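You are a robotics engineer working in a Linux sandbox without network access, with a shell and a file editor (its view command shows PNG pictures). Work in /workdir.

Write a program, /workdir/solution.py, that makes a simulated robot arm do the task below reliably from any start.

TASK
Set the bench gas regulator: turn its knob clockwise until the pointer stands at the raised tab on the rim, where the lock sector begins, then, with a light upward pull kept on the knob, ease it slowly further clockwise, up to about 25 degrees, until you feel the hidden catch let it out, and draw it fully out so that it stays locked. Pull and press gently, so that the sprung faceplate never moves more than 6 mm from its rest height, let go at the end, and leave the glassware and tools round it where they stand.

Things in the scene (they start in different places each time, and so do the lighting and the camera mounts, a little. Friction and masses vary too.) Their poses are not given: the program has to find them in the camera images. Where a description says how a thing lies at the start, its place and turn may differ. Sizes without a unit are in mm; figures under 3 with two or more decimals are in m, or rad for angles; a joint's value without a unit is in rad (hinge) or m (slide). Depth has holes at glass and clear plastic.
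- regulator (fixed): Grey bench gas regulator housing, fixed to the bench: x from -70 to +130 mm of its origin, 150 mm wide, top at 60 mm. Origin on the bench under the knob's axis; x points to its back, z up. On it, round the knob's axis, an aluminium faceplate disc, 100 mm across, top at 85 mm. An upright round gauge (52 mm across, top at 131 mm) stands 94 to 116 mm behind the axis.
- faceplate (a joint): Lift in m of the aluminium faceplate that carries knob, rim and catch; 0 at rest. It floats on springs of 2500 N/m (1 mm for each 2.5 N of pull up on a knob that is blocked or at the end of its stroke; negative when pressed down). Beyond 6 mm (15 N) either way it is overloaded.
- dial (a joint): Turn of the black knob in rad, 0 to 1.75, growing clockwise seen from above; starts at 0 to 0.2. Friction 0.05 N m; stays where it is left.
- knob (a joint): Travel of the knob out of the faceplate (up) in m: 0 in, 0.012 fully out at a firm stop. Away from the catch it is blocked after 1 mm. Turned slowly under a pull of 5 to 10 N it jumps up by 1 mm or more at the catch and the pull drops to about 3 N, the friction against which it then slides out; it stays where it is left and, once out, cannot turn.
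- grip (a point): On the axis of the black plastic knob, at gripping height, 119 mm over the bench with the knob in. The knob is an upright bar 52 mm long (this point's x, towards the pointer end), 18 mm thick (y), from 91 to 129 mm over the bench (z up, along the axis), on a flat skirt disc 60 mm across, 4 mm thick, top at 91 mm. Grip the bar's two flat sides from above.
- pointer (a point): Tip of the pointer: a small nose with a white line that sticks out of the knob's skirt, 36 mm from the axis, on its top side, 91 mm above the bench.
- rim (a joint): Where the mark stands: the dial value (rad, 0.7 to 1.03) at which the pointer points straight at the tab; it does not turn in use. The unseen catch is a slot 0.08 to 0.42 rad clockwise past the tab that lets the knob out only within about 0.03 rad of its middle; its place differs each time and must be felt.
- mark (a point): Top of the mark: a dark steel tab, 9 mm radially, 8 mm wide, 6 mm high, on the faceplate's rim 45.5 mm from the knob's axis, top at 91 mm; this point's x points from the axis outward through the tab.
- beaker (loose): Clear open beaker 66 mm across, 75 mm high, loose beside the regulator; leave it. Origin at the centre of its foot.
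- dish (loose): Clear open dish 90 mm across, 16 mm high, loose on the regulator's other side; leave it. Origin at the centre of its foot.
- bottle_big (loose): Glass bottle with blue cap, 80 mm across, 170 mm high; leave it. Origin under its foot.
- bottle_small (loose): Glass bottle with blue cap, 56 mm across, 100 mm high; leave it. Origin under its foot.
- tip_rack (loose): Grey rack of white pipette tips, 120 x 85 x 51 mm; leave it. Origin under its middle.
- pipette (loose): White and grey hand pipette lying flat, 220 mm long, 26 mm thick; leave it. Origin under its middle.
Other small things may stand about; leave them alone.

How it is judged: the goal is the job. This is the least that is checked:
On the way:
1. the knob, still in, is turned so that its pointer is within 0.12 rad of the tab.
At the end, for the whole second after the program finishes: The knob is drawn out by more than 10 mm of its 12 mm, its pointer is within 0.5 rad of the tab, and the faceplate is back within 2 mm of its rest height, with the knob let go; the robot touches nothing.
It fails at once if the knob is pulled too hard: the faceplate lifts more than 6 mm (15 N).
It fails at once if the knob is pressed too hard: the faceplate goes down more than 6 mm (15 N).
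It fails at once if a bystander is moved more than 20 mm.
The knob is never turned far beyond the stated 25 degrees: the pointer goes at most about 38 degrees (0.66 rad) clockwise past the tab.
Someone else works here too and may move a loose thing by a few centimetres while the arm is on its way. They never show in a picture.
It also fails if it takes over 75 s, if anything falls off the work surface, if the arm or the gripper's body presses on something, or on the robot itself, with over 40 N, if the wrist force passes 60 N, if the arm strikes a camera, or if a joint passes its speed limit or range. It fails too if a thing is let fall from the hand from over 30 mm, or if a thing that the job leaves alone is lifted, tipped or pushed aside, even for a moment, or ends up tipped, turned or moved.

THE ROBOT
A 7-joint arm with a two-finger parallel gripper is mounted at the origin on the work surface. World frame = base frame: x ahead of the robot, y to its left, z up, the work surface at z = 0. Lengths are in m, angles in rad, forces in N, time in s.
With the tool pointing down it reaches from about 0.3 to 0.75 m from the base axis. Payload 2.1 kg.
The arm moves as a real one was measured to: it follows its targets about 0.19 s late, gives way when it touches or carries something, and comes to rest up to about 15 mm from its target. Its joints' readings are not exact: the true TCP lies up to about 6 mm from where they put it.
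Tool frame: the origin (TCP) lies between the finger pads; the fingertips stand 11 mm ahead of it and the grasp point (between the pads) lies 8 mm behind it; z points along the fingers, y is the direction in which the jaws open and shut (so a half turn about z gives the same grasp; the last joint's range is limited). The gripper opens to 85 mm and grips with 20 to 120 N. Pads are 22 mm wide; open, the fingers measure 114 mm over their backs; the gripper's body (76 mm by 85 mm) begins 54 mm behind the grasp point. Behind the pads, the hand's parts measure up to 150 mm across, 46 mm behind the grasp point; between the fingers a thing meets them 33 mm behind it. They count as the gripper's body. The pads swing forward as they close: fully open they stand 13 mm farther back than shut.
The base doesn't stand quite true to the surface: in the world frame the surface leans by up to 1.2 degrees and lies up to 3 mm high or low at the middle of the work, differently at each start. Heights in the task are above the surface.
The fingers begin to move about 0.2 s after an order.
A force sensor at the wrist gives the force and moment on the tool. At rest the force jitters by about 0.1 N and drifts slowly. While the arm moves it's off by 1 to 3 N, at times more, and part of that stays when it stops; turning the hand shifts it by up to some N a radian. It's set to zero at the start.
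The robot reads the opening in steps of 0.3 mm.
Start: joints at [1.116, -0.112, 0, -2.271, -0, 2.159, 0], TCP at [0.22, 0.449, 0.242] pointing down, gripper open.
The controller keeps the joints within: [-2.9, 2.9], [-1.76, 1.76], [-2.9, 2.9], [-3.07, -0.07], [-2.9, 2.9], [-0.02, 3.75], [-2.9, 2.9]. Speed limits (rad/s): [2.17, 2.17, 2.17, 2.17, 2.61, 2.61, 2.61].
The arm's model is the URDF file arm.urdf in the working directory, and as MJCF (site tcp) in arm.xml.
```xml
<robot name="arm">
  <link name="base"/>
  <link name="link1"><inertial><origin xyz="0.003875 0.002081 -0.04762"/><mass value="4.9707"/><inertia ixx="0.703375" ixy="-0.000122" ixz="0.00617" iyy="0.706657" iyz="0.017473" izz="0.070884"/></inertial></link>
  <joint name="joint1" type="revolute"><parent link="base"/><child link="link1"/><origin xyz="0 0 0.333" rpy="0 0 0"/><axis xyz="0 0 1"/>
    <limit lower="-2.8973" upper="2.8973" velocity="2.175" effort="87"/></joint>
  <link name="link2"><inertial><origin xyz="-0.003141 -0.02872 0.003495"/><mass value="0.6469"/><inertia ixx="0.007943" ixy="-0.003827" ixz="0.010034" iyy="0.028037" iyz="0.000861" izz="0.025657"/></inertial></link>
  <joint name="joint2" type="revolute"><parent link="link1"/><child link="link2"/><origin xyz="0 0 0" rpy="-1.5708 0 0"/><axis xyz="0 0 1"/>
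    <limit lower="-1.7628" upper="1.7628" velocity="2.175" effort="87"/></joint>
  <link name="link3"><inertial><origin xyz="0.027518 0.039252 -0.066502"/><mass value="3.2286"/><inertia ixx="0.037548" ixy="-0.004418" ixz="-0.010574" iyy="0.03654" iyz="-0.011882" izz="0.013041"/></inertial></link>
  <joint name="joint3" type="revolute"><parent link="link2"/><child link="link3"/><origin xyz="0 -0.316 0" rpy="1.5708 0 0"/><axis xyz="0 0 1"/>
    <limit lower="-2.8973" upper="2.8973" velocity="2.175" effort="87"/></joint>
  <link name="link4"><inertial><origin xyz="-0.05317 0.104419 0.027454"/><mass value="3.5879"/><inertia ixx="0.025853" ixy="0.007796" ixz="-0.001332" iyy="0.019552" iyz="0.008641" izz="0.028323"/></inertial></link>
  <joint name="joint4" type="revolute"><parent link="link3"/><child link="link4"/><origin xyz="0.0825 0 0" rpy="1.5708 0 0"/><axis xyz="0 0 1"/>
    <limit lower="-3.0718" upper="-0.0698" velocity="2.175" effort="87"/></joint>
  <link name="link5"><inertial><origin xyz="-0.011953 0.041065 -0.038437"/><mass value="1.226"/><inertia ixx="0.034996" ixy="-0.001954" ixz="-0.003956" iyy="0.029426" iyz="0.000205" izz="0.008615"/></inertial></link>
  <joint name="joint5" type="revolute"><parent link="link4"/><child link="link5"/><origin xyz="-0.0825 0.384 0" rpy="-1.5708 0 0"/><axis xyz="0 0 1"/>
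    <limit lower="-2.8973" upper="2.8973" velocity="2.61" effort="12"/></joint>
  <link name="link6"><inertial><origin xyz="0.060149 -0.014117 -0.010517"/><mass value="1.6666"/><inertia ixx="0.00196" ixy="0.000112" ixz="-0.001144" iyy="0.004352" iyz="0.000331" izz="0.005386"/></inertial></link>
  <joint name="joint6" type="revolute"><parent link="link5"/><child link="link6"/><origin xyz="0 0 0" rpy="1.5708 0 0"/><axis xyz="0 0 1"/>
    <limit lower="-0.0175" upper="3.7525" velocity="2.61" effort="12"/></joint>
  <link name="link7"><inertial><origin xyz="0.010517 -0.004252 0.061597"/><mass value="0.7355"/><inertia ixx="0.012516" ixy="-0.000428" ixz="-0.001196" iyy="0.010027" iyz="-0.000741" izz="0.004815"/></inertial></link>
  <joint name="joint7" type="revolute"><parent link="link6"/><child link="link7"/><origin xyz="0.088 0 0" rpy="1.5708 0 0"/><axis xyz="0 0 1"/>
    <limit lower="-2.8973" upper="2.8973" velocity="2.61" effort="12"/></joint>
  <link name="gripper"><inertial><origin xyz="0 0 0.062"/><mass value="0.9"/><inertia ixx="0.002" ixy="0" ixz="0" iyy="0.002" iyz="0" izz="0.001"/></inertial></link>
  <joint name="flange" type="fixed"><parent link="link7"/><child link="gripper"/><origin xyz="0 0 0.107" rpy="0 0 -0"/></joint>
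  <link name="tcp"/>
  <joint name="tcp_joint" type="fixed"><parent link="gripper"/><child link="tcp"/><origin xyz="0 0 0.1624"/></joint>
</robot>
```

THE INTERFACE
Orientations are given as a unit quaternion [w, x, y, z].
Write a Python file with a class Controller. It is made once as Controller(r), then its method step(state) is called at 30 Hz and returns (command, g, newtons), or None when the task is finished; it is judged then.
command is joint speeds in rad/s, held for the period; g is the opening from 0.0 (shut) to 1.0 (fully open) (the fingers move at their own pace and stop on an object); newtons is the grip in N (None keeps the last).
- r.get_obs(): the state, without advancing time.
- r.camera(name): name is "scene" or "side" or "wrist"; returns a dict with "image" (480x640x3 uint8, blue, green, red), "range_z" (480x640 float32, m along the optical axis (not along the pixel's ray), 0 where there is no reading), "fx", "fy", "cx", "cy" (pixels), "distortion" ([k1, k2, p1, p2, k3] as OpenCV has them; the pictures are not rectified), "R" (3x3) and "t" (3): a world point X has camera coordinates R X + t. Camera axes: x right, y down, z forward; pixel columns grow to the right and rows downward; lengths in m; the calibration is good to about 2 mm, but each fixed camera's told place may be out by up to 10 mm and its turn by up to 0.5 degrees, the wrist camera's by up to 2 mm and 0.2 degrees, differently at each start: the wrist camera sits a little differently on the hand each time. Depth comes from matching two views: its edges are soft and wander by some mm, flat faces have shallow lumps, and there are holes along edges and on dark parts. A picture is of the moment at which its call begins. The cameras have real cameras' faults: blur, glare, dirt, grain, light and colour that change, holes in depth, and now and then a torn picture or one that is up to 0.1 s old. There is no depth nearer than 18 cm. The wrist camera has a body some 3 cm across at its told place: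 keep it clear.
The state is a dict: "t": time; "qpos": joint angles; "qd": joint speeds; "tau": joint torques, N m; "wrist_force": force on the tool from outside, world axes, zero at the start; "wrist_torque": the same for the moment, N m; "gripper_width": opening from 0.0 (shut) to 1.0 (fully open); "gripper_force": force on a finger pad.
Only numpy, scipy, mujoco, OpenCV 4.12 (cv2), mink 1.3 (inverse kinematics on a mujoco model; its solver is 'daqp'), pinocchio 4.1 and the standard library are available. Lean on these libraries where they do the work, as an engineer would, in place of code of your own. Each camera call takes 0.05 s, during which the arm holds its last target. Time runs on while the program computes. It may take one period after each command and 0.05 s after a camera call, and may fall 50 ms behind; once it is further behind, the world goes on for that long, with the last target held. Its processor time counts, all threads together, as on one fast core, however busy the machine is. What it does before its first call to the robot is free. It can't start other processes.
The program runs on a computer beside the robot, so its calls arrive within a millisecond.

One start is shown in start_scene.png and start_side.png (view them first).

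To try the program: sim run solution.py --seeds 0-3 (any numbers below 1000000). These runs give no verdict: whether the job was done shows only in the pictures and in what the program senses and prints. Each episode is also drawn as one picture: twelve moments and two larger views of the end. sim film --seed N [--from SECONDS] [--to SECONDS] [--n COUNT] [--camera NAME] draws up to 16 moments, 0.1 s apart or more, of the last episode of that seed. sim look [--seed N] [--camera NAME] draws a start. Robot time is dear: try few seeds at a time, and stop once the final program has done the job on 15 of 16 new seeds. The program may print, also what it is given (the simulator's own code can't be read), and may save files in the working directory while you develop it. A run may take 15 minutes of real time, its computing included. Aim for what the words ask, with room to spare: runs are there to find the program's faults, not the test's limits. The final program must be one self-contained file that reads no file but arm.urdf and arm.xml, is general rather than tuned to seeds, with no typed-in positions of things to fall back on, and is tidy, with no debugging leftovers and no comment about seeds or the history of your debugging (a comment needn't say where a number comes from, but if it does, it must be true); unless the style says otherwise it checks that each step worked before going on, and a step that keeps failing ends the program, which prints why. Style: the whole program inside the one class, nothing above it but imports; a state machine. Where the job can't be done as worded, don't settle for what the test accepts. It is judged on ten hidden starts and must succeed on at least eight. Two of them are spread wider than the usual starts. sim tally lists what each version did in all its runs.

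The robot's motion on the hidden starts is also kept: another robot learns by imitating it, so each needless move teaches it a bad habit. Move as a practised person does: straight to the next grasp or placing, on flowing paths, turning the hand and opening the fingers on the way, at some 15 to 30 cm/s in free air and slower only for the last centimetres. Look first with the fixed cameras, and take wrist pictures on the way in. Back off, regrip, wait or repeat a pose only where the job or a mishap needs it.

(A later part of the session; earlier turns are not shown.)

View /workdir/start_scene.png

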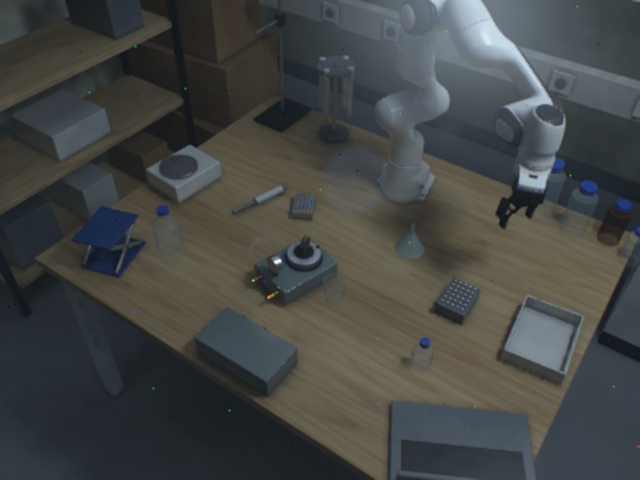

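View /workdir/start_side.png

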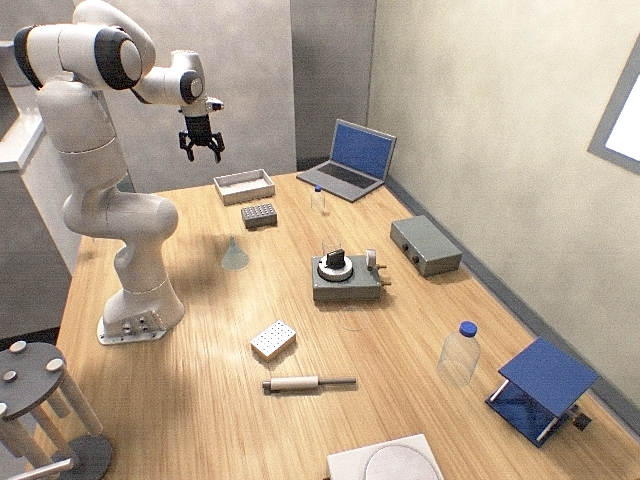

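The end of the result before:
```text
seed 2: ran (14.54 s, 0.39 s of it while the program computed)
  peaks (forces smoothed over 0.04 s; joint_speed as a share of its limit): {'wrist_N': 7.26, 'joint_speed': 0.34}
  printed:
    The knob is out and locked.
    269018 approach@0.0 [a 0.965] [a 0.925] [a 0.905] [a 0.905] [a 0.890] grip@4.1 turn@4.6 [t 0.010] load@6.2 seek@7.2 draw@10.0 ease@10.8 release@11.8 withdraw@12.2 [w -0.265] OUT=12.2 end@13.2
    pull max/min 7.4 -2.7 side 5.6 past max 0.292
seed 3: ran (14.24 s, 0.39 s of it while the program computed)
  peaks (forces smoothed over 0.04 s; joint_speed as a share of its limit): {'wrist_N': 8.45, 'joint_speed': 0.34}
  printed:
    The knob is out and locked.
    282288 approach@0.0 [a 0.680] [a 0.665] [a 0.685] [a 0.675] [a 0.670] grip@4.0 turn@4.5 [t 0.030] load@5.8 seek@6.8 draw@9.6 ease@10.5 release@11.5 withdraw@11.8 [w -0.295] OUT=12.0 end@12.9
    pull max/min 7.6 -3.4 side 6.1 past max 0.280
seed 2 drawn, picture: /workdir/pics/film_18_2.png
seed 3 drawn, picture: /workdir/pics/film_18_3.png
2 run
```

```bash
cd /workdir; python show.py 269018 3; python show.py 282288 3 3 13
```

View /workdir/pics/film_18_2.png

```text
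 0.00 approach e [-377.1  446.6  133.3    1.7   -0.8  965.1] cmd [0.0 0.0 0.0 0.0 0.0 0.0] F [0.0 0.0 0.0] Tz -0.00 trav 0.0 past 0.000 w 84.9 0
 0.59 approach e [-377.1  446.6  133.3    1.7   -0.8  965.0] cmd [  2.9  -3.4  -3.0  -0.9   0.4 -10.0] F [ 0.0 -0.1  0.0] Tz -0.01 trav 0.0 past 0.000 w 84.9 0
 0.69 approach e [-376.9  446.5  133.3    1.7   -0.8  964.6] cmd [ 10.0 -11.9  -5.9  -1.3   0.6 -34.5] F [-0.2  0.4 -0.0] Tz 0.01 trav 0.0 past 0.000 w 84.9 0
 0.79 approach e [-374.6  444.8  132.8    0.6   -0.3  958.9] cmd [ 19.2 -24.0  -6.7  -0.5   0.2 -68.8] F [-0.9  0.1  1.1] Tz 0.01 trav 0.0 past 0.000 w 77.3 0
 0.89 approach e [-367.9  438.8  130.2   -4.3    2.4  941.5] cmd [  28.5  -36.9   -4.8    4.4   -2.4 -106.4] F [ 0.1 -0.5  1.2] Tz 0.01 trav 0.0 past 0.000 w 63.6 0
 0.99 approach e [-355.8  427.5  126.5  -11.6    6.9  908.0] cmd [  34.5  -47.0   -1.3   11.6   -6.9 -133.0] F [-0.5  1.9  1.2] Tz 0.00 trav 0.0 past 0.000 w 52.3 0
 1.09 approach e [-338.7  410.6  123.6  -17.1   11.4  859.1] cmd [  35.4  -51.5    1.5   17.1  -11.4 -144.1] F [ 0.4 -0.2  0.1] Tz 0.00 trav 0.0 past 0.000 w 52.0 0
 1.19 approach e [-318.8  389.7  122.5  -18.6   14.7  800.9] cmd [  33.6  -51.9    2.6   18.6  -14.7 -145.8] F [-1.9 -1.4  0.6] Tz -0.00 trav 0.0 past 0.000 w 52.0 0
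 1.29 approach e [-298.9  367.0  122.7  -17.7   16.5  738.9] cmd [  31.7  -50.6    2.3   17.7  -16.5 -143.9] F [ 1.4 -2.8  0.3] Tz -0.01 trav 0.0 past 0.000 w 52.0 0
 1.39 approach e [-280.2  344.1  123.5  -15.7   17.2  677.4] cmd [  31.2  -49.2    1.5   15.7  -17.3 -142.3] F [ 0.7 -2.0 -2.2] Tz -0.01 trav 0.0 past 0.000 w 52.0 0
 1.49 approach e [-262.6  321.7  124.3  -13.4   17.2  617.0] cmd [  31.6  -48.1    0.7   13.4  -17.2 -141.9] F [ 1.7 -1.2 -1.3] Tz -0.01 trav 0.0 past 0.000 w 52.0 0
 1.59 approach e [-245.5  299.7  124.8  -11.3   16.9  557.0] cmd [  32.5  -47.5    0.2   11.3  -16.9 -142.0] F [0.1 2.3 0.1] Tz -0.01 trav 0.0 past 0.000 w 52.0 0
 1.69 approach e [-228.3  277.8  125.1   -9.3   16.4  496.9] cmd [  33.4  -47.0   -0.1    9.3  -16.4 -141.9] F [ 0.3 -1.3 -1.2] Tz -0.02 trav 0.0 past 0.000 w 52.0 0
 1.79 approach e [-211.5  255.5  125.3   -7.0   14.9  436.8] cmd [  34.7  -46.1   -0.3    7.0  -14.9 -141.7] F [-0.5 -0.5 -1.0] Tz -0.01 trav 0.0 past 0.000 w 52.0 0
 1.89 approach e [-195.9  232.4  125.6   -4.3   12.3  376.9] cmd [  37.2  -44.5   -0.6    4.3  -12.3 -141.9] F [-0.3 -0.7  2.2] Tz -0.01 trav 0.0 past 0.000 w 52.0 0
 1.99 approach e [-181.1  209.3  126.1   -1.9    9.2  318.1] cmd [  40.5  -42.7   -1.1    1.9   -9.2 -143.0] F [-2.7  0.3 -1.3] Tz -0.01 trav 0.0 past 0.000 w 52.0 0
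 2.09 approach e [-165.8  186.9  127.0   -0.2    6.3  260.7] cmd [  43.2  -41.7   -2.0    0.2   -6.3 -141.3] F [ 0.3 -0.4 -0.4] Tz -0.02 trav 0.0 past 0.000 w 52.0 0
 2.19 approach e [-149.3  165.3  128.0    1.1    3.2  203.1] cmd [  44.8  -41.4   -3.0   -1.1   -3.2 -129.2] F [-0.9  1.0 -0.1] Tz -0.02 trav 0.0 past 0.000 w 52.0 0
 2.29 approach e [-132.1  144.1  128.7    1.9    0.0  149.2] cmd [  45.6  -41.7   -3.7   -1.9   -0.0 -110.2] F [ 0.7 -0.5 -1.4] Tz -0.03 trav 0.0 past 0.000 w 52.0 0
 2.39 approach e [-114.4  123.3  128.8    2.4   -3.2   98.8] cmd [ 46.0 -42.3  -3.8  -2.4   3.2 -82.1] F [-2.9 -0.2  0.1] Tz -0.01 trav 0.0 past 0.000 w 52.0 0
 2.49 approach e [-96.4 102.9 128.8   2.5  -7.2  52.0] cmd [ 46.0 -43.3  -5.0  -2.5   7.2 -44.6] F [-1.8 -1.0  0.0] Tz -0.02 trav 0.0 past 0.000 w 52.0 0
 2.59 approach e [-78.1  82.6 128.5   2.5 -12.2  20.5] cmd [ 43.8 -42.0 -10.5  -2.5  12.2 -17.2] F [-0.8  0.0  0.6] Tz -0.02 trav 0.0 past 0.000 w 52.0 0
 2.69 approach e [-60.0  62.1 127.3   2.0 -16.6   3.5] cmd [ 38.8 -37.0 -18.9  -2.0  16.6  -2.0] F [-1.8 -1.4 -0.7] Tz -0.02 trav 0.0 past 0.000 w 52.0 0
 2.84 approach e [ -35.1   47.3  114.1   -2.1   -2.1 -138.7] cmd [ 25.5 -22.9 -19.7   0.4  11.1  14.1] F [-0.7 -1.3 -0.8] Tz -0.03 trav 0.0 past 0.000 w 52.0 0
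 2.94 approach e [ -25.0   33.6  105.6   -3.2    6.5 -127.6] cmd [ 20.1 -22.0 -16.0   2.6  -2.6  36.1] F [-0.6 -0.7 -0.1] Tz -0.03 trav 0.0 past 0.000 w 52.0 0
 3.09 approach e [ -15.1   18.8   94.0   -4.0   13.0 -118.0] cmd [ 13.1 -13.2  -9.2   4.2 -12.3  64.1] F [-0.4 -0.6 -0.4] Tz -0.02 trav 0.0 past 0.000 w 52.0 0
 3.24 approach e [ -9.3   8.2  87.6  -4.3  11.8 -75.3] cmd [  9.4  -4.3 -11.9   5.5 -14.4  69.2] F [-0.4 -2.3 -0.7] Tz 0.01 trav 0.0 past 0.000 w 52.0 0
 3.39 approach e [ -5.6   3.2  82.5  -4.5   6.8 -33.3] cmd [  7.2   0.4 -21.0   6.8 -11.6  50.0] F [-1.0 -1.3  1.2] Tz -0.01 trav 0.0 past 0.000 w 52.0 0
 3.49 approach e [-3.2  2.6 77.1 -4.7  4.0 -7.8] cmd [  5.6   1.0 -32.1   8.1 -10.1  30.0] F [-1.6 -0.8  0.7] Tz -0.03 trav 0.0 past 0.000 w 52.0 0
 3.64 approach e [ 0.7  3.1 63.1 -4.9  0.4  8.3] cmd [  1.6   0.1 -35.1   9.5  -6.5   8.5] F [-1.1 -2.0  1.1] Tz -0.01 trav 0.0 past 0.000 w 52.0 0
 3.74 approach e [ 2.1  3.2 50.7 -5.1 -0.2 10.0] cmd [ -0.4  -0.5 -37.5  10.9  -5.8   3.0] F [-0.6 -1.7  0.5] Tz -0.02 trav 0.0 past 0.000 w 52.0 0
 3.84 approach e [ 2.5  2.9 35.6 -5.3 -0.7  9.7] cmd [ -1.6  -0.8 -33.4  12.5  -5.1   0.3] F [-1.5 -0.7  1.6] Tz -0.00 trav 0.0 past 0.000 w 52.0 0
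 3.94 approach e [ 1.9  2.2 19.8 -5.6  1.1  8.7] cmd [ -1.5  -0.6 -23.2  14.1  -6.9  -1.1] F [0.5 0.1 0.2] Tz -0.01 trav 0.0 past 0.000 w 52.0 0
 4.04 approach e [ 0.9  1.3  6.4 -5.8  4.0  7.3] cmd [ -0.8  -0.0 -10.5  15.8 -10.7  -1.6] F [ 1.0 -1.4 -1.6] Tz -0.02 trav 0.0 past 0.000 w 52.0 0
 4.14 grip     e [ 0.2  0.4 -2.0 -5.9  6.9  5.8] cmd [ -0.2   0.8  -2.4  16.4 -13.9  -0.7] F [-1.3 -0.1  0.3] Tz -0.02 trav 0.0 past 0.000 w 52.0 0
 4.24 grip     e [ 0.2 -0.4 -4.8 -6.0  7.7  4.5] cmd [ -0.2   1.6  -0.0  16.4 -14.7   0.6] F [ 0.3 -0.0  0.4] Tz -0.02 trav 0.0 past 0.000 w 52.0 0
 4.34 grip     e [ 0.5 -0.8 -4.7 -6.0  6.5  3.9] cmd [ -0.5   2.0  -0.3  16.4 -13.6   1.1] F [ 0.5 -0.1  0.1] Tz -0.01 trav 0.0 past 0.000 w 48.3 0
 4.44 grip     e [ 0.7 -0.8 -4.7 -6.0  6.0  3.9] cmd [ -0.7   2.0  -0.4  16.4 -13.0   1.2] F [0.1 0.1 0.0] Tz -0.00 trav 0.0 past 0.000 w 33.9 0
 4.54 grip     e [ 0.4  2.3 -4.9  0.1  6.4  1.9] cmd [ -0.4  -1.1  -0.2  10.3 -13.4   3.1] F [-7.0  5.1  3.0] Tz -0.01 trav 0.0 past 0.000 w 18.9 3
 4.64 turn     e [ 0.1  3.1 -5.2  0.9  6.8  3.2] cmd [ -0.1  -2.0   0.3   9.5 -13.8 -10.6] F [-2.8  1.5  2.9] Tz 0.05 trav 1.2 past -0.903 w 17.3 56
 4.74 turn     e [ 0.1  3.2 -5.2  0.9  6.8  3.2] cmd [ -0.1  -2.0   0.8   9.5 -13.8 -60.7] F [-2.9  1.2  2.5] Tz 0.03 trav 1.1 past -0.903 w 17.3 56
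 4.84 turn     e [ 0.1  3.1 -5.2  1.0  6.8 -2.4] cmd [  -0.1   -1.9    1.3    9.4  -13.8 -139.3] F [-2.7  2.1  2.4] Tz 0.06 trav 1.1 past -0.898 w 17.3 56
 4.94 turn     e [  0.1   3.0  -5.1   1.2   6.7 -40.9] cmd [  -0.2   -1.8    1.7    9.2  -13.7 -190.7] F [-3.0  1.2  2.0] Tz 0.07 trav 1.0 past -0.859 w 17.3 56
 5.04 turn     e [   0.2    2.9   -5.0    1.2    6.5 -108.3] cmd [  -0.2   -1.7    2.0    9.2  -13.6 -213.3] F [-4.5  1.1  1.7] Tz 0.05 trav 0.9 past -0.792 w 17.3 56
 5.14 turn     e [   0.2    2.7   -5.0    1.2    6.4 -188.9] cmd [  -0.3   -1.5    2.2    9.2  -13.5 -222.7] F [-4.1  0.3  1.7] Tz 0.06 trav 0.7 past -0.711 w 17.3 56
 5.24 turn     e [   0.2    2.5   -4.9    1.2    6.3 -275.1] cmd [  -0.3   -1.3    2.4    9.2  -13.4 -226.5] F [-3.4  1.1  1.6] Tz 0.05 trav 0.8 past -0.625 w 17.3 56
 5.34 turn     e [   0.2    2.3   -4.9    1.2    6.4 -363.6] cmd [  -0.4   -1.1    2.7    9.2  -13.4 -228.1] F [-4.2  1.0  1.5] Tz 0.07 trav 0.8 past -0.537 w 17.3 56
 5.44 turn     e [   0.2    2.1   -4.9    1.2    6.4 -453.0] cmd [  -0.5   -0.9    3.0    9.2  -13.4 -228.7] F [-5.1  1.0  2.3] Tz 0.06 trav 1.0 past -0.447 w 17.3 56
 5.54 turn     e [   0.1    1.9   -5.0    1.2    6.4 -542.8] cmd [  -0.7   -0.7    3.3    9.2  -13.5 -228.1] F [-6.0  0.7  2.6] Tz 0.05 trav 1.1 past -0.357 w 17.3 56
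 5.64 turn     e [   0.0    1.7   -4.9    1.2    6.4 -632.7] cmd [  -0.8   -0.5    3.7    9.2  -13.5 -206.0] F [-4.8  1.3  1.5] Tz 0.06 trav 1.2 past -0.267 w 17.3 56
 5.74 turn     e [  -0.1    1.5   -4.8    1.2    6.4 -718.1] cmd [  -0.9   -0.3    4.0    9.2  -13.5 -159.0] F [-4.0 -0.2  2.0] Tz 0.05 trav 1.1 past -0.182 w 17.3 56
 5.84 turn     e [  -0.2    1.3   -4.7    1.2    6.4 -785.4] cmd [  -0.9   -0.2    4.2    9.2  -13.4 -111.1] F [-4.9  0.5  2.0] Tz 0.05 trav 1.1 past -0.115 w 17.3 56
 5.94 turn     e [  -0.3    1.2   -4.6    1.2    6.3 -831.0] cmd [ -1.0  -0.1   4.5   9.2 -13.4 -74.6] F [-5.0  0.0  1.0] Tz 0.04 trav 1.2 past -0.069 w 17.3 56
 6.04 turn     e [  -0.3    1.2   -4.6    1.2    6.3 -858.5] cmd [ -1.1  -0.0   4.7   9.2 -13.3 -51.4] F [-4.8  1.1  1.3] Tz 0.05 trav 1.1 past -0.042 w 17.3 56
 6.14 turn     e [  -0.3    1.2   -4.5    1.2    6.2 -873.9] cmd [ -1.3   0.0   4.8   9.2 -13.3 -38.2] F [-4.6  0.6  0.8] Tz 0.05 trav 1.1 past -0.026 w 17.3 56
 6.29 load     e [  -0.4    1.1   -4.4    1.2    6.1 -884.9] cmd [ -1.4   0.1   6.5   9.2 -13.2 -27.8] F [-4.1  0.5  0.7] Tz 0.04 trav 1.2 past -0.002 w 17.3 56
 6.39 load     e [  -0.4    1.1   -4.3    1.2    6.0 -887.8] cmd [ -1.5   0.1   8.9   9.2 -13.0 -24.8] F [-4.3  0.5  0.0] Tz 0.06 trav 1.1 past 0.000 w 17.3 56
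 6.49 load     e [  -0.4    1.1   -3.9    1.2    5.5 -889.2] cmd [ -1.7   0.1  11.0   9.2 -12.5 -23.5] F [-4.3  0.5 -0.5] Tz 0.04 trav 1.1 past 0.002 w 17.3 55
 6.59 load     e [  -0.4    1.1   -3.4    1.2    4.8 -889.8] cmd [ -1.8   0.1  12.9   9.2 -11.8 -22.9] F [-4.2  0.4 -1.9] Tz 0.05 trav 1.1 past 0.002 w 17.3 55
 6.69 load     e [  -0.4    1.1   -2.9    1.2    4.2 -890.1] cmd [ -1.9   0.1  14.9   9.2 -11.2 -22.6] F [-4.0  0.6 -3.2] Tz 0.04 trav 1.1 past 0.003 w 17.3 55
 6.79 load     e [  -0.4    1.1   -2.5    1.2    3.6 -890.2] cmd [ -2.0   0.1  16.6   9.2 -10.6 -22.5] F [-3.6  0.7 -3.9] Tz 0.06 trav 1.1 past 0.003 w 17.3 55
 6.89 load     e [  -0.4    1.1   -2.1    1.2    3.1 -890.3] cmd [ -2.0   0.1  17.9   9.3 -10.2 -22.4] F [-3.5  0.5 -4.0] Tz 0.05 trav 1.3 past 0.003 w 17.3 55
 6.99 load     e [  -0.4    1.1   -1.2    1.2    2.9 -890.3] cmd [ -2.1   0.1  18.6   9.2 -10.0 -22.3] F [-3.5  0.4 -4.9] Tz 0.06 trav 1.8 past 0.003 w 17.3 55
 7.09 load     e [  -0.5    1.1   -0.4    1.2    2.8 -890.5] cmd [ -2.1   0.1  19.1   9.2  -9.8 -22.2] F [-3.3  0.5 -6.2] Tz 0.04 trav 2.2 past 0.003 w 17.3 55
 7.19 seek     e [  -0.5    1.1   -0.3    1.2    2.7 -890.5] cmd [ -2.1   0.1  19.8   9.2  -9.8 -22.2] F [-3.0  0.5 -6.5] Tz 0.04 trav 2.4 past 0.003 w 17.3 55
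 7.29 seek     e [  -0.5    1.1   -0.1    1.2    2.7 -890.5] cmd [ -2.1   0.1  19.8   9.2  -9.7 -33.1] F [-3.1  0.4 -6.7] Tz 0.03 trav 2.4 past 0.003 w 17.3 55
 7.39 seek     e [  -0.5    1.1    0.0    1.2    2.7 -893.2] cmd [ -2.1   0.1  19.7   9.2  -9.8 -41.5] F [-3.2  0.6 -7.2] Tz 0.06 trav 2.4 past 0.006 w 17.3 55
 7.49 seek     e [  -0.5    1.1    0.0    1.2    2.7 -900.4] cmd [ -2.1   0.1  19.7   9.2  -9.8 -45.3] F [-2.8  0.6 -7.1] Tz 0.06 trav 2.5 past 0.013 w 17.3 55
 7.59 seek     e [  -0.5    1.1    0.0    1.2    2.8 -909.8] cmd [ -2.1   0.1  19.7   9.2  -9.8 -46.9] F [-2.8  0.4 -6.8] Tz 0.07 trav 2.5 past 0.022 w 17.3 55
 7.69 seek     e [  -0.5    1.0    0.0    1.2    2.9 -920.2] cmd [ -2.1   0.2  19.7   9.2  -9.9 -47.5] F [-3.0  0.4 -7.4] Tz 0.07 trav 2.5 past 0.033 w 17.3 55
 7.79 seek     e [  -0.5    1.0    0.0    1.2    2.9 -930.9] cmd [ -2.0   0.2  19.6   9.2 -10.0 -47.7] F [-3.2  0.8 -7.2] Tz 0.08 trav 2.4 past 0.044 w 17.3 55
 7.89 seek     e [  -0.5    1.0    0.0    1.2    2.9 -941.8] cmd [ -2.1   0.2  19.6   9.2 -10.0 -47.9] F [-3.3  0.1 -7.1] Tz 0.07 trav 2.4 past 0.054 w 17.3 54
 7.99 seek     e [  -0.6    1.0    0.0    1.2    3.0 -952.8] cmd [ -2.1   0.2  19.5   9.2 -10.1 -47.9] F [-3.4  0.7 -7.0] Tz 0.07 trav 2.5 past 0.065 w 17.3 54
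 8.09 seek     e [  -0.6    1.0    0.0    1.2    3.1 -963.7] cmd [ -2.1   0.2  19.6   9.2 -10.1 -47.9] F [-3.1  0.7 -6.4] Tz 0.06 trav 2.6 past 0.076 w 17.3 54
 8.19 seek     e [  -0.6    0.9   -0.0    1.2    3.1 -974.7] cmd [ -2.1   0.3  19.6   9.2 -10.2 -47.9] F [-2.8  0.4 -6.9] Tz 0.07 trav 2.6 past 0.087 w 17.3 54
 8.29 seek     e [  -0.6    0.9    0.0    1.2    3.2 -985.7] cmd [ -2.1   0.3  19.6   9.2 -10.2 -47.9] F [-3.4  0.7 -7.1] Tz 0.06 trav 2.5 past 0.098 w 17.3 54
 8.39 seek     e [  -0.6    0.9    0.0    1.2    3.2 -996.7] cmd [ -2.1   0.3  19.6   9.2 -10.3 -47.9] F [-2.8  0.6 -7.3] Tz 0.06 trav 2.4 past 0.109 w 17.3 54
 8.49 seek     e [   -0.7     0.9    -0.0     1.2     3.3 -1007.7] cmd [ -2.0   0.3  19.6   9.2 -10.4 -47.9] F [-2.6  0.1 -7.2] Tz 0.07 trav 2.4 past 0.120 w 17.3 54
 8.59 seek     e [   -0.7     0.9    -0.0     1.2     3.4 -1018.7] cmd [ -2.0   0.3  19.6   9.2 -10.4 -47.9] F [-2.9  0.4 -7.7] Tz 0.07 trav 2.4 past 0.131 w 17.3 54
 8.69 seek     e [   -0.7     0.9    -0.0     1.2     3.4 -1029.7] cmd [ -2.0   0.3  19.5   9.2 -10.5 -48.0] F [-3.0  0.3 -7.3] Tz 0.07 trav 2.3 past 0.142 w 17.3 54
 8.79 seek     e [   -0.7     0.8    -0.0     1.2     3.5 -1040.7] cmd [ -2.0   0.4  19.4   9.2 -10.6 -48.0] F [-3.0  0.4 -6.8] Tz 0.07 trav 2.3 past 0.153 w 17.3 54
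 8.89 seek     e [   -0.7     0.8    -0.0     1.2     3.6 -1051.7] cmd [ -2.0   0.4  19.4   9.2 -10.6 -48.0] F [-3.2  0.5 -6.9] Tz 0.08 trav 2.4 past 0.164 w 17.3 54
 8.99 seek     e [   -0.7     0.8    -0.0     1.2     3.6 -1062.7] cmd [ -2.0   0.4  19.4   9.2 -10.7 -48.0] F [-3.6  0.5 -6.8] Tz 0.05 trav 2.4 past 0.175 w 17.3 54
 9.09 seek     e [   -0.8     0.8    -0.0     1.2     3.7 -1073.7] cmd [ -2.0   0.4  19.4   9.2 -10.7 -48.0] F [-3.3  0.3 -7.1] Tz 0.06 trav 2.4 past 0.186 w 17.3 54
 9.19 seek     e [   -0.8     0.8    -0.1     1.2     3.8 -1084.7] cmd [ -2.0   0.4  19.4   9.2 -10.8 -47.9] F [-3.0  0.6 -7.4] Tz 0.07 trav 2.4 past 0.197 w 17.3 54
 9.29 seek     e [   -0.8     0.8    -0.1     1.2     3.8 -1095.7] cmd [ -2.0   0.4  19.4   9.2 -10.9 -48.0] F [-3.1  0.4 -7.0] Tz 0.07 trav 2.3 past 0.208 w 17.3 54
 9.39 seek     e [   -0.8     0.7    -0.1     1.2     3.9 -1106.7] cmd [ -2.0   0.5  19.3   9.2 -10.9 -48.0] F [-3.3  0.4 -6.7] Tz 0.07 trav 2.4 past 0.219 w 17.3 54
 9.49 seek     e [   -0.8     0.7    -0.1     1.2     4.0 -1117.7] cmd [ -2.0   0.5  19.4   9.2 -11.0 -48.0] F [-3.3  0.4 -7.1] Tz 0.06 trav 2.5 past 0.230 w 17.3 54
 9.59 seek     e [   -0.8     0.7    -0.1     1.2     4.0 -1128.7] cmd [ -2.0   0.5  19.4   9.2 -11.1 -48.0] F [-3.5  0.1 -7.0] Tz 0.05 trav 2.4 past 0.241 w 17.3 54
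 9.69 seek     e [   -0.9     0.7    -0.1     1.2     4.1 -1139.7] cmd [ -2.0   0.5  19.4   9.2 -11.1 -48.0] F [-3.1  0.3 -6.8] Tz 0.06 trav 2.5 past 0.252 w 17.3 54
 9.79 seek     e [   -0.9     0.7    -0.0     1.3     4.1 -1150.7] cmd [ -2.0   0.5  19.4   9.2 -11.2 -47.9] F [-3.6  0.3 -6.7] Tz 0.07 trav 2.5 past 0.263 w 17.3 54
 9.89 seek     e [   -0.9     0.6     0.7     1.3     3.9 -1162.2] cmd [ -2.0   0.6  18.9   9.2 -11.0 -47.5] F [-3.8  0.6 -4.8] Tz 0.05 trav 3.0 past 0.275 w 17.3 55
 9.99 draw     e [   -1.0     0.5     2.7     1.3     3.5 -1173.5] cmd [ -2.1   0.7  17.5   9.2 -10.5  -9.5] F [-4.3  0.8 -3.7] Tz 0.05 trav 4.6 past 0.286 w 17.3 55
10.09 draw     e [   -1.0     0.5     4.5     1.3     3.0 -1179.0] cmd [ -2.1   0.7  17.3   9.1 -10.0  -4.1] F [-3.6 -0.0 -3.9] Tz 0.04 trav 6.7 past 0.292 w 17.3 55
< truncated lines 95-128 >
...-31.8 -11.1  -6.4  26.6] F [-0.7 -0.3  1.0] Tz -0.00 trav 0.0 past 0.000 w 52.0 0
 3.54 approach e [  1.0   5.8  59.4   6.5   0.4 -10.9] cmd [ -1.0  -4.8 -36.9 -12.4  -5.5  24.4] F [-0.5  0.5  0.2] Tz 0.00 trav 0.0 past 0.000 w 52.0 0
 3.64 approach e [ 1.2  5.3 46.0  5.3 -0.9 -6.7] cmd [ -1.5  -5.5 -37.0 -12.6  -3.9  21.6] F [ 0.9 -1.2  0.8] Tz 0.00 trav 0.0 past 0.000 w 52.0 0
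 3.74 approach e [ 0.7  4.3 30.5  3.4 -0.7 -3.7] cmd [ -1.3  -5.5 -31.0 -11.6  -3.6  19.2] F [ 0.5 -0.5  1.0] Tz -0.01 trav 0.0 past 0.000 w 52.0 0
 3.84 approach e [-0.3  3.0 15.5  1.4  1.7 -2.0] cmd [ -0.4  -5.0 -19.8 -10.1  -6.2  17.6] F [ 0.6 -0.7 -0.5] Tz -0.01 trav 0.0 past 0.000 w 52.0 0
 3.94 approach e [-1.0  1.8  3.6 -0.1  5.3 -1.0] cmd [  0.5  -4.3  -7.9  -8.7 -10.7  16.7] F [ 0.1  0.2 -0.3] Tz -0.02 trav 0.0 past 0.000 w 52.0 0
 4.04 grip     e [-1.2  0.9 -3.1 -0.8  8.1 -0.5] cmd [  0.7  -3.4  -1.1  -7.9 -14.0  16.2] F [ 0.4 -0.5 -0.4] Tz -0.00 trav 0.0 past 0.000 w 52.0 0
 4.14 grip     e [-1.1  0.3 -4.9 -0.9  8.5 -0.4] cmd [  0.6  -2.9   0.3  -7.8 -14.4  16.1] F [-0.0  0.2 -0.0] Tz -0.02 trav 0.0 past 0.000 w 52.0 0
 4.24 grip     e [-0.8  0.1 -4.8 -1.0  7.4 -0.2] cmd [  0.3  -2.7   0.1  -7.8 -13.3  16.0] F [0.1 0.1 0.3] Tz -0.01 trav 0.0 past 0.000 w 48.3 0
 4.34 grip     e [-0.7  0.2 -4.7 -1.0  6.8 -0.2] cmd [  0.2  -2.7  -0.1  -7.8 -12.7  15.9] F [-0.3 -0.0 -0.2] Tz 0.00 trav 0.0 past 0.000 w 33.9 0
 4.44 grip     e [-1.0  1.2 -4.9 -0.6  7.6  1.6] cmd [  0.5  -3.7   0.1  -8.1 -13.5  14.1] F [-9.1 10.8  4.2] Tz 0.03 trav 0.0 past 0.000 w 18.9 8
 4.54 turn     e [-1.8  2.5 -5.5 -3.7  8.6 10.2] cmd [  1.3  -5.1   1.0  -5.0 -14.5  -6.9] F [-3.8  2.4  3.4] Tz -0.04 trav 1.4 past -0.677 w 17.1 55
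 4.64 turn     e [-1.7  2.5 -5.5 -3.6  8.5 10.2] cmd [  1.2  -5.1   1.6  -5.1 -14.5 -56.9] F [-4.1  1.9  3.3] Tz -0.03 trav 1.3 past -0.677 w 17.1 55
 4.74 turn     e [-1.7  2.5 -5.5 -3.6  8.5  3.5] cmd [   1.1   -5.1    2.2   -5.1  -14.4 -134.4] F [-4.2  2.3  2.9] Tz 0.06 trav 1.4 past -0.670 w 17.1 55
 4.84 turn     e [ -1.7   2.5  -5.4  -3.6   8.4 -35.1] cmd [   0.9   -5.1    2.8   -5.1  -14.3 -185.8] F [-5.1  3.3  1.9] Tz 0.08 trav 1.2 past -0.631 w 17.1 55
 4.94 turn     e [  -1.8    2.6   -5.4   -3.6    8.4 -102.4] cmd [   0.8   -5.2    3.3   -5.1  -14.3 -208.5] F [-5.9  2.7  2.5] Tz 0.08 trav 1.1 past -0.564 w 17.1 55
 5.04 turn     e [  -1.8    2.7   -5.3   -3.6    8.4 -182.9] cmd [   0.6   -5.2    3.7   -5.1  -14.3 -218.0] F [-4.5  2.5  2.3] Tz 0.08 trav 1.2 past -0.484 w 17.1 55
 5.14 turn     e [  -1.9    2.8   -5.2   -3.5    8.2 -268.9] cmd [   0.6   -5.3    4.1   -5.2  -14.1 -222.1] F [-4.5  2.4  2.7] Tz 0.06 trav 1.3 past -0.398 w 17.1 55
 5.24 turn     e [  -2.0    2.9   -5.1   -3.5    8.1 -357.1] cmd [   0.5   -5.5    4.5   -5.2  -14.0 -214.4] F [-4.2  0.9  3.3] Tz 0.07 trav 1.4 past -0.309 w 17.1 55
 5.34 turn     e [  -2.0    3.0   -5.0   -3.5    8.0 -445.1] cmd [   0.4   -5.6    4.9   -5.3  -13.9 -177.4] F [-4.6  2.2  2.4] Tz 0.06 trav 1.4 past -0.222 w 17.1 55
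 5.44 turn     e [  -2.1    3.1   -4.9   -3.4    7.9 -520.9] cmd [   0.3   -5.7    5.2   -5.3  -13.8 -129.2] F [-4.3  2.0  2.5] Tz 0.05 trav 1.4 past -0.146 w 17.1 55
 5.54 turn     e [  -2.1    3.2   -4.8   -3.4    7.8 -576.4] cmd [  0.2  -5.7   5.5  -5.3 -13.7 -87.7] F [-3.6  2.2  0.6] Tz 0.04 trav 1.3 past -0.090 w 17.1 55
 5.64 turn     e [  -2.1    3.2   -4.8   -3.4    7.7 -612.0] cmd [  0.1  -5.8   5.7  -5.3 -13.6 -59.0] F [-4.1  1.9  1.5] Tz 0.06 trav 1.3 past -0.055 w 17.1 55
 5.74 turn     e [  -2.2    3.3   -4.7   -3.4    7.6 -633.0] cmd [  0.1  -5.8   5.9  -5.3 -13.5 -41.6] F [-4.1  2.5  1.6] Tz 0.06 trav 1.5 past -0.034 w 17.1 55
 5.89 load     e [  -2.2    3.3   -4.6   -3.4    7.4 -648.7] cmd [ -0.0  -5.8   6.9  -5.3 -13.3 -27.5] F [-4.2  2.5  1.0] Tz 0.06 trav 1.5 past -0.023 w 17.1 55
 5.99 load     e [  -2.2    3.3   -4.5   -3.4    7.3 -653.2] cmd [ -0.1  -5.8   9.3  -5.3 -13.2 -22.9] F [-4.1  2.3  0.7] Tz 0.06 trav 1.4 past -0.018 w 17.1 55
 6.09 load     e [  -2.1    3.3   -4.2   -3.4    6.8 -655.3] cmd [ -0.3  -5.8  11.5  -5.3 -12.7 -20.9] F [-4.2  2.3  0.0] Tz 0.06 trav 1.4 past -0.016 w 17.1 55
 6.19 load     e [  -2.2    3.3   -3.7   -3.4    6.1 -656.1] cmd [ -0.4  -5.8  13.5  -5.3 -12.0 -20.1] F [-3.7  2.1 -1.0] Tz 0.07 trav 1.4 past -0.016 w 17.1 55
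 6.29 load     e [  -2.2    3.3   -3.1   -3.4    5.9 -656.3] cmd [ -0.4  -5.8  15.4  -5.3 -11.8 -19.9] F [-3.4  2.3 -2.4] Tz 0.06 trav 1.4 past -0.015 w 17.1 55
 6.39 load     e [  -2.3    3.3   -2.6   -3.4    5.8 -656.4] cmd [ -0.4  -5.8  17.2  -5.3 -11.7 -19.8] F [-2.5  2.1 -3.9] Tz 0.06 trav 1.4 past -0.015 w 17.1 54
 6.49 load     e [  -2.3    3.3   -2.0   -3.4    5.7 -656.4] cmd [ -0.4  -5.8  18.4  -5.3 -11.6 -19.8] F [-2.3  1.8 -4.2] Tz 0.05 trav 1.6 past -0.015 w 17.1 54
 6.59 load     e [  -2.3    3.3   -1.0   -3.5    5.5 -656.4] cmd [ -0.3  -5.8  19.0  -5.3 -11.4 -19.8] F [-1.9  1.9 -4.6] Tz 0.07 trav 2.1 past -0.015 w 17.1 54
 6.69 load     e [  -2.4    3.3   -0.2   -3.5    5.3 -656.4] cmd [ -0.3  -5.8  19.5  -5.3 -11.2 -19.7] F [-1.6  1.9 -6.5] Tz 0.05 trav 2.6 past -0.015 w 17.1 54
 6.79 seek     e [  -2.4    3.3   -0.1   -3.5    5.3 -656.4] cmd [ -0.3  -5.8  20.0  -5.3 -11.2 -23.4] F [-1.3  1.7 -6.8] Tz 0.05 trav 2.7 past -0.015 w 17.1 54
 6.89 seek     e [  -2.4    3.3    0.0   -3.5    5.3 -656.6] cmd [ -0.3  -5.8  19.9  -5.2 -11.2 -34.2] F [-1.2  1.5 -7.3] Tz 0.05 trav 2.7 past -0.015 w 17.1 54
 6.99 seek     e [  -2.4    3.3    0.1   -3.5    5.3 -660.8] cmd [ -0.3  -5.8  19.7  -5.2 -11.2 -41.0] F [-0.9  1.5 -7.5] Tz 0.08 trav 2.7 past -0.011 w 17.1 54
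 7.09 seek     e [  -2.4    3.3    0.2   -3.5    5.3 -668.9] cmd [ -0.3  -5.8  19.7  -5.2 -11.2 -44.0] F [-0.9  1.6 -7.2] Tz 0.08 trav 2.8 past -0.003 w 17.1 54
 7.19 seek     e [  -2.4    3.3    0.2   -3.5    5.3 -678.6] cmd [ -0.3  -5.8  19.6  -5.2 -11.2 -45.2] F [-1.3  1.7 -7.5] Tz 0.06 trav 2.7 past 0.007 w 17.1 54
 7.29 seek     e [  -2.4    3.3    0.2   -3.5    5.3 -689.1] cmd [ -0.3  -5.8  19.5  -5.2 -11.2 -45.7] F [-1.4  1.8 -7.5] Tz 0.08 trav 2.7 past 0.017 w 17.1 54
 7.39 seek     e [  -2.4    3.3    0.2   -3.5    5.3 -699.9] cmd [ -0.3  -5.8  19.3  -5.2 -11.2 -46.0] F [-1.4  1.9 -7.7] Tz 0.06 trav 2.7 past 0.028 w 17.1 54
 7.49 seek     e [  -2.4    3.3    0.2   -3.5    5.3 -710.8] cmd [ -0.3  -5.8  19.2  -5.2 -11.2 -46.1] F [-1.1  2.0 -7.4] Tz 0.08 trav 2.7 past 0.039 w 17.1 54
 7.59 seek     e [  -2.4    3.3    0.1   -3.5    5.3 -721.7] cmd [ -0.2  -5.9  19.1  -5.3 -11.2 -46.1] F [-1.3  2.0 -7.5] Tz 0.07 trav 2.7 past 0.050 w 17.1 54
 7.69 seek     e [  -2.4    3.3    0.1   -3.5    5.3 -732.7] cmd [ -0.2  -5.9  19.0  -5.3 -11.2 -46.2] F [-1.4  1.9 -7.6] Tz 0.09 trav 2.7 past 0.061 w 17.1 54
 7.79 seek     e [  -2.4    3.3    0.1   -3.5    5.3 -743.7] cmd [ -0.2  -5.9  18.9  -5.3 -11.2 -46.1] F [-1.6  1.7 -7.4] Tz 0.08 trav 2.7 past 0.072 w 17.1 54
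 7.89 seek     e [  -2.4    3.4    0.2   -3.5    5.3 -754.7] cmd [ -0.2  -5.9  18.8  -5.3 -11.2 -46.2] F [-1.4  1.9 -7.0] Tz 0.08 trav 2.8 past 0.083 w 17.1 54
 7.99 seek     e [  -2.4    3.4    0.1   -3.5    5.3 -765.7] cmd [ -0.2  -5.9  18.8  -5.3 -11.2 -46.2] F [-1.5  2.1 -7.3] Tz 0.08 trav 2.8 past 0.094 w 17.1 54
 8.09 seek     e [  -2.4    3.4    0.1   -3.4    5.3 -776.7] cmd [ -0.2  -5.9  18.8  -5.3 -11.3 -46.2] F [-1.1  2.1 -7.2] Tz 0.08 trav 2.8 past 0.105 w 17.1 54
 8.19 seek     e [  -2.4    3.4    0.1   -3.4    5.3 -787.7] cmd [ -0.2  -5.9  18.7  -5.3 -11.2 -46.2] F [-1.4  1.7 -7.5] Tz 0.07 trav 2.8 past 0.116 w 17.1 54
 8.29 seek     e [  -2.4    3.4    0.1   -3.4    5.4 -798.7] cmd [ -0.2  -6.0  18.6  -5.3 -11.3 -46.2] F [-1.5  2.2 -7.1] Tz 0.07 trav 2.8 past 0.127 w 17.1 54
 8.39 seek     e [  -2.4    3.4    0.1   -3.4    5.4 -809.7] cmd [ -0.2  -6.0  18.6  -5.3 -11.3 -46.2] F [-1.6  1.5 -7.0] Tz 0.07 trav 2.8 past 0.138 w 17.1 54
 8.49 seek     e [  -2.4    3.5    0.2   -3.4    5.3 -820.7] cmd [ -0.2  -6.0  18.5  -5.3 -11.2 -46.2] F [-1.3  1.9 -7.6] Tz 0.08 trav 2.8 past 0.149 w 17.1 54
 8.59 seek     e [  -2.4    3.5    0.1   -3.4    5.3 -831.7] cmd [ -0.2  -6.0  18.4  -5.3 -11.3 -46.2] F [-1.1  2.1 -7.4] Tz 0.08 trav 2.7 past 0.160 w 17.1 54
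 8.69 seek     e [  -2.4    3.5    0.1   -3.4    5.4 -842.7] cmd [ -0.2  -6.0  18.3  -5.3 -11.3 -46.2] F [-1.2  2.3 -7.4] Tz 0.07 trav 2.7 past 0.171 w 17.1 54
 8.79 seek     e [  -2.4    3.5    0.1   -3.4    5.4 -853.7] cmd [ -0.2  -6.0  18.3  -5.3 -11.3 -46.2] F [-1.4  2.2 -7.4] Tz 0.07 trav 2.7 past 0.182 w 17.1 54
 8.89 seek     e [  -2.4    3.5    0.1   -3.4    5.4 -864.7] cmd [ -0.2  -6.1  18.2  -5.3 -11.3 -46.2] F [-1.2  2.0 -7.5] Tz 0.08 trav 2.7 past 0.193 w 17.1 54
 8.99 seek     e [  -2.4    3.5    0.1   -3.4    5.4 -875.6] cmd [ -0.2  -6.1  18.1  -5.3 -11.3 -46.2] F [-0.9  2.0 -7.4] Tz 0.06 trav 2.7 past 0.204 w 17.1 54
 9.09 seek     e [  -2.4    3.6    0.1   -3.4    5.4 -886.6] cmd [ -0.2  -6.1  18.0  -5.3 -11.3 -46.2] F [-1.1  2.3 -7.3] Tz 0.08 trav 2.8 past 0.215 w 17.1 54
 9.19 seek     e [  -2.4    3.6    0.1   -3.4    5.4 -897.5] cmd [ -0.2  -6.1  17.9  -5.3 -11.3 -46.3] F [-1.3  2.0 -7.1] Tz 0.09 trav 2.8 past 0.226 w 17.1 54
 9.29 seek     e [  -2.4    3.6    0.1   -3.4    5.3 -908.5] cmd [ -0.2  -6.1  17.8  -5.4 -11.2 -46.3] F [-1.7  1.9 -7.0] Tz 0.08 trav 2.8 past 0.237 w 17.1 54
 9.39 seek     e [  -2.4    3.6    0.1   -3.4    5.4 -919.5] cmd [ -0.2  -6.1  17.8  -5.4 -11.3 -46.4] F [-1.8  1.8 -7.2] Tz 0.08 trav 2.9 past 0.248 w 17.1 54
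 9.49 seek     e [  -2.4    3.6    0.3   -3.4    5.2 -930.9] cmd [ -0.3  -6.1  17.7  -5.3 -11.1 -45.9] F [-1.9  1.7 -4.1] Tz 0.06 trav 3.3 past 0.259 w 17.1 54
 9.59 draw     e [  -2.5    3.6    1.4   -3.4    4.9 -942.2] cmd [ -0.2  -6.1  17.0  -5.3 -10.8 -10.4] F [-2.4  1.7 -3.8] Tz 0.05 trav 4.4 past 0.270 w 17.1 54
 9.69 draw     e [  -2.5    3.6    2.6   -3.4    4.6 -951.3] cmd [ -0.2  -6.1  17.5  -5.3 -10.5  -1.2] F [-2.1  1.6 -4.0] Tz 0.07 trav 5.7 past 0.280 w 17.1 54
 9.79 draw     e [  -2.5    3.6    3.6   -3.4    4.3 -951.3] cmd [ -0.1  -6.2  18.1  -5.3 -10.2  -1.2] F [-2.2  1.6 -4.2] Tz 0.05 trav 6.7 past 0.280 w 17.1 54
 9.89 draw     e [  -2.6    3.6    4.7   -3.5    4.0 -951.3] cmd [-0.1 -6.2 18.5 -5.3 -9.9 -1.3] F [-1.6  1.1 -4.3] Tz 0.05 trav 7.7 past 0.280 w 17.1 54
 9.99 draw     e [  -2.7    3.6    6.1   -3.5    3.6 -951.3] cmd [-0.0 -6.2 18.6 -5.2 -9.5 -1.2] F [-1.8  1.0 -5.0] Tz 0.06 trav 8.8 past 0.280 w 17.1 54
10.09 draw     e [  -2.7    3.6    7.6   -3.5    3.2 -951.4] cmd [ 0.1 -6.1 18.6 -5.2 -9.1 -1.1] F [-1.5  1.1 -4.5] Tz 0.04 trav 10.2 past 0.280 w 17.1 54
10.19 draw     e [  -2.8    3.6    9.2   -3.6    2.7 -951.4] cmd [ 0.1 -6.1 18.4 -5.2 -8.6 -1.1] F [-1.5  0.8 -4.3] Tz 0.06 trav 11.7 past 0.280 w 17.1 54
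10.29 draw     e [  -2.9    3.6   10.4   -3.6    2.4 -951.5] cmd [ 0.2 -6.1 18.5 -5.1 -8.3 -1.1] F [-0.9  0.1 -5.8] Tz 0.06 trav 13.0 past 0.280 w 17.1 54
10.39 draw     e [  -2.9    3.6   10.6   -3.6    2.3 -951.5] cmd [ 0.2 -6.1 19.3 -5.1 -8.2 -1.0] F [-0.7  0.5 -6.6] Tz 0.06 trav 13.6 past 0.280 w 17.1 54
10.49 ease     e [  -2.9    3.6   10.7   -3.6    2.3 -951.5] cmd [ 0.2 -6.1 19.9 -5.1 -8.2 -1.1] F [-0.8  0.5 -6.6] Tz 0.06 trav 13.6 past 0.280 w 17.1 54
10.59 ease     e [  -2.9    3.6   10.8   -3.6    2.3 -951.5] cmd [ 0.2 -6.1 17.0 -5.1 -8.2 -1.1] F [-0.5  0.5 -7.2] Tz 0.05 trav 13.6 past 0.280 w 17.1 54
10.69 ease     e [  -2.9    3.6   10.9   -3.6    2.2 -951.5] cmd [ 0.2 -6.1 14.2 -5.1 -8.2 -1.1] F [-0.4  0.5 -7.1] Tz 0.06 trav 13.6 past 0.280 w 17.1 54
10.79 ease     e [  -2.9    3.6   10.9   -3.6    2.2 -951.5] cmd [ 0.2 -6.1 11.3 -5.1 -8.1 -1.1] F [-0.4  0.7 -7.3] Tz 0.07 trav 13.5 past 0.280 w 17.1 54
10.89 ease     e [  -2.9    3.6   10.9   -3.6    2.2 -951.5] cmd [ 0.2 -6.1  8.4 -5.1 -8.1 -1.1] F [-0.4  0.6 -7.2] Tz 0.06 trav 13.6 past 0.280 w 17.1 54
10.99 ease     e [  -3.0    3.6   10.7   -3.6    2.7 -951.5] cmd [ 0.3 -6.1  5.8 -5.1 -8.6 -1.0] F [ 0.7  0.7 -6.6] Tz 0.05 trav 13.6 past 0.280 w 17.1 54
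11.09 ease     e [  -3.2    3.6   10.3   -3.6    3.4 -951.5] cmd [ 0.5 -6.1  3.5 -5.1 -9.3 -1.1] F [ 2.1  0.8 -6.0] Tz 0.06 trav 13.6 past 0.280 w 17.1 54
11.19 ease     e [  -3.2    3.6   10.0   -3.6    3.8 -951.5] cmd [ 0.6 -6.1  1.4 -5.2 -9.7 -1.1] F [ 2.7  1.1 -5.1] Tz 0.06 trav 13.5 past 0.280 w 17.1 54
11.29 ease     e [  -3.2    3.6    9.5   -3.6    3.9 -951.4] cmd [ 0.5 -6.1 -0.2 -5.2 -9.8 -1.1] F [ 1.9  0.9 -4.1] Tz 0.04 trav 13.5 past 0.280 w 17.1 54
11.39 ease     e [  -3.1    3.6    9.0   -3.6    4.0 -951.5] cmd [ 0.5 -6.1 -1.3 -5.2 -9.9 -1.1] F [ 1.6  0.9 -2.8] Tz 0.05 trav 13.5 past 0.280 w 17.1 54
11.49 release  e [  -3.1    3.6    8.6   -3.6    4.1 -951.4] cmd [  0.5  -6.1  -2.1  -5.2 -10.0  -1.1] F [ 0.9  1.0 -1.8] Tz 0.06 trav 13.4 past 0.280 w 17.1 54
11.59 release  e [  -3.1    3.6    8.3   -3.5    4.1 -951.4] cmd [  0.4  -6.1  -1.8  -5.2 -10.1  -1.1] F [ 0.8  1.1 -1.2] Tz 0.04 trav 13.4 past 0.280 w 17.1 54
11.69 release  e [  -3.1    3.6    8.1   -3.5    4.2 -951.4] cmd [  0.4  -6.1  -1.7  -5.2 -10.1  -1.1] F [ 0.7  1.2 -1.0] Tz 0.06 trav 13.4 past 0.280 w 17.1 54
11.79 release  e [  -3.1    3.2    8.1   -3.6    4.1 -952.1] cmd [  0.4  -5.8  -1.7  -5.2 -10.0  -0.4] F [-0.7 -0.6 -0.2] Tz 0.00 trav 13.4 past 0.280 w 25.5 0
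11.89 withdraw e [  -3.1    1.7    8.1   -3.6    4.1 -955.0] cmd [  0.4  -4.2  -0.2  -5.1 -10.0   2.5] F [ 0.3 -0.9 -0.0] Tz -0.01 trav 13.5 past 0.283 w 40.5 0
11.99 withdraw e [  -3.1    0.5    8.1   -3.7    4.1 -957.2] cmd [  0.5  -3.1   5.8  -5.0 -10.0   4.6] F [-0.2 -0.8 -0.4] Tz -0.01 trav 13.6 past 0.285 w 51.8 0
12.09 withdraw e [  -3.1    0.2    8.2   -3.7    4.1 -957.9] cmd [  0.4  -2.7  16.3  -5.0 -10.0   5.3] F [-0.4 -1.0 -0.3] Tz -0.01 trav 13.6 past 0.286 w 52.0 0
12.19 withdraw e [  -1.9    0.1    9.6   -3.8    0.9 -957.9] cmd [-0.7 -2.7 29.3 -5.0 -6.8  5.4] F [-0.7 -1.4 -0.5] Tz -0.01 trav 13.9 past 0.286 w 52.0 0
12.29 withdraw e [   1.1    0.1   15.4   -4.0   -8.6 -958.0] cmd [-3.8 -2.6 38.5 -4.7  2.6  5.5] F [-1.0 -0.6  0.1] Tz -0.01 trav 16.5 past 0.286 w 52.0 0
12.39 withdraw e [   3.0   -0.1   26.5   -4.3  -11.8 -958.4] cmd [-5.7 -2.5 42.5 -4.4  5.9  5.8] F [-0.3  0.4 -0.6] Tz -0.01 trav 23.2 past 0.287 w 52.0 0
12.49 withdraw e [   4.2   -0.2   41.7   -4.8  -13.1 -958.8] cmd [-6.8 -2.3 41.3 -4.0  7.2  6.3] F [ 0.9 -1.3 -0.3] Tz -0.01 trav 34.6 past 0.287 w 52.0 0
12.59 withdraw e [   4.7   -0.4   58.7   -5.2  -14.8 -959.3] cmd [-7.4 -2.1 35.3 -3.6  8.9  6.8] F [-0.7 -0.4 -0.9] Tz -0.01 trav 50.0 past 0.288 w 52.0 0
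12.69 withdraw e [   4.8   -0.6   74.8   -5.6  -17.1 -959.8] cmd [-7.5 -2.0 26.5 -3.2 11.2  7.3] F [-0.1 -0.0  1.0] Tz -0.00 trav 67.0 past 0.288 w 52.0 0
12.79 withdraw e [   4.5   -0.7   88.0   -5.9  -19.7 -960.2] cmd [-7.2 -1.9 16.5 -2.8 13.8  7.7] F [ 0.0 -0.8  0.8] Tz -0.01 trav 82.5 past 0.289 w 52.0 0
12.89 end      e [   4.2   -0.7   96.9   -6.1  -22.1 -960.5] cmd [-6.8 -1.8  8.5 -2.6 16.2  8.0] F [ 0.7 -1.1  0.1] Tz -0.01 trav 94.8 past 0.289 w 52.0 0
```

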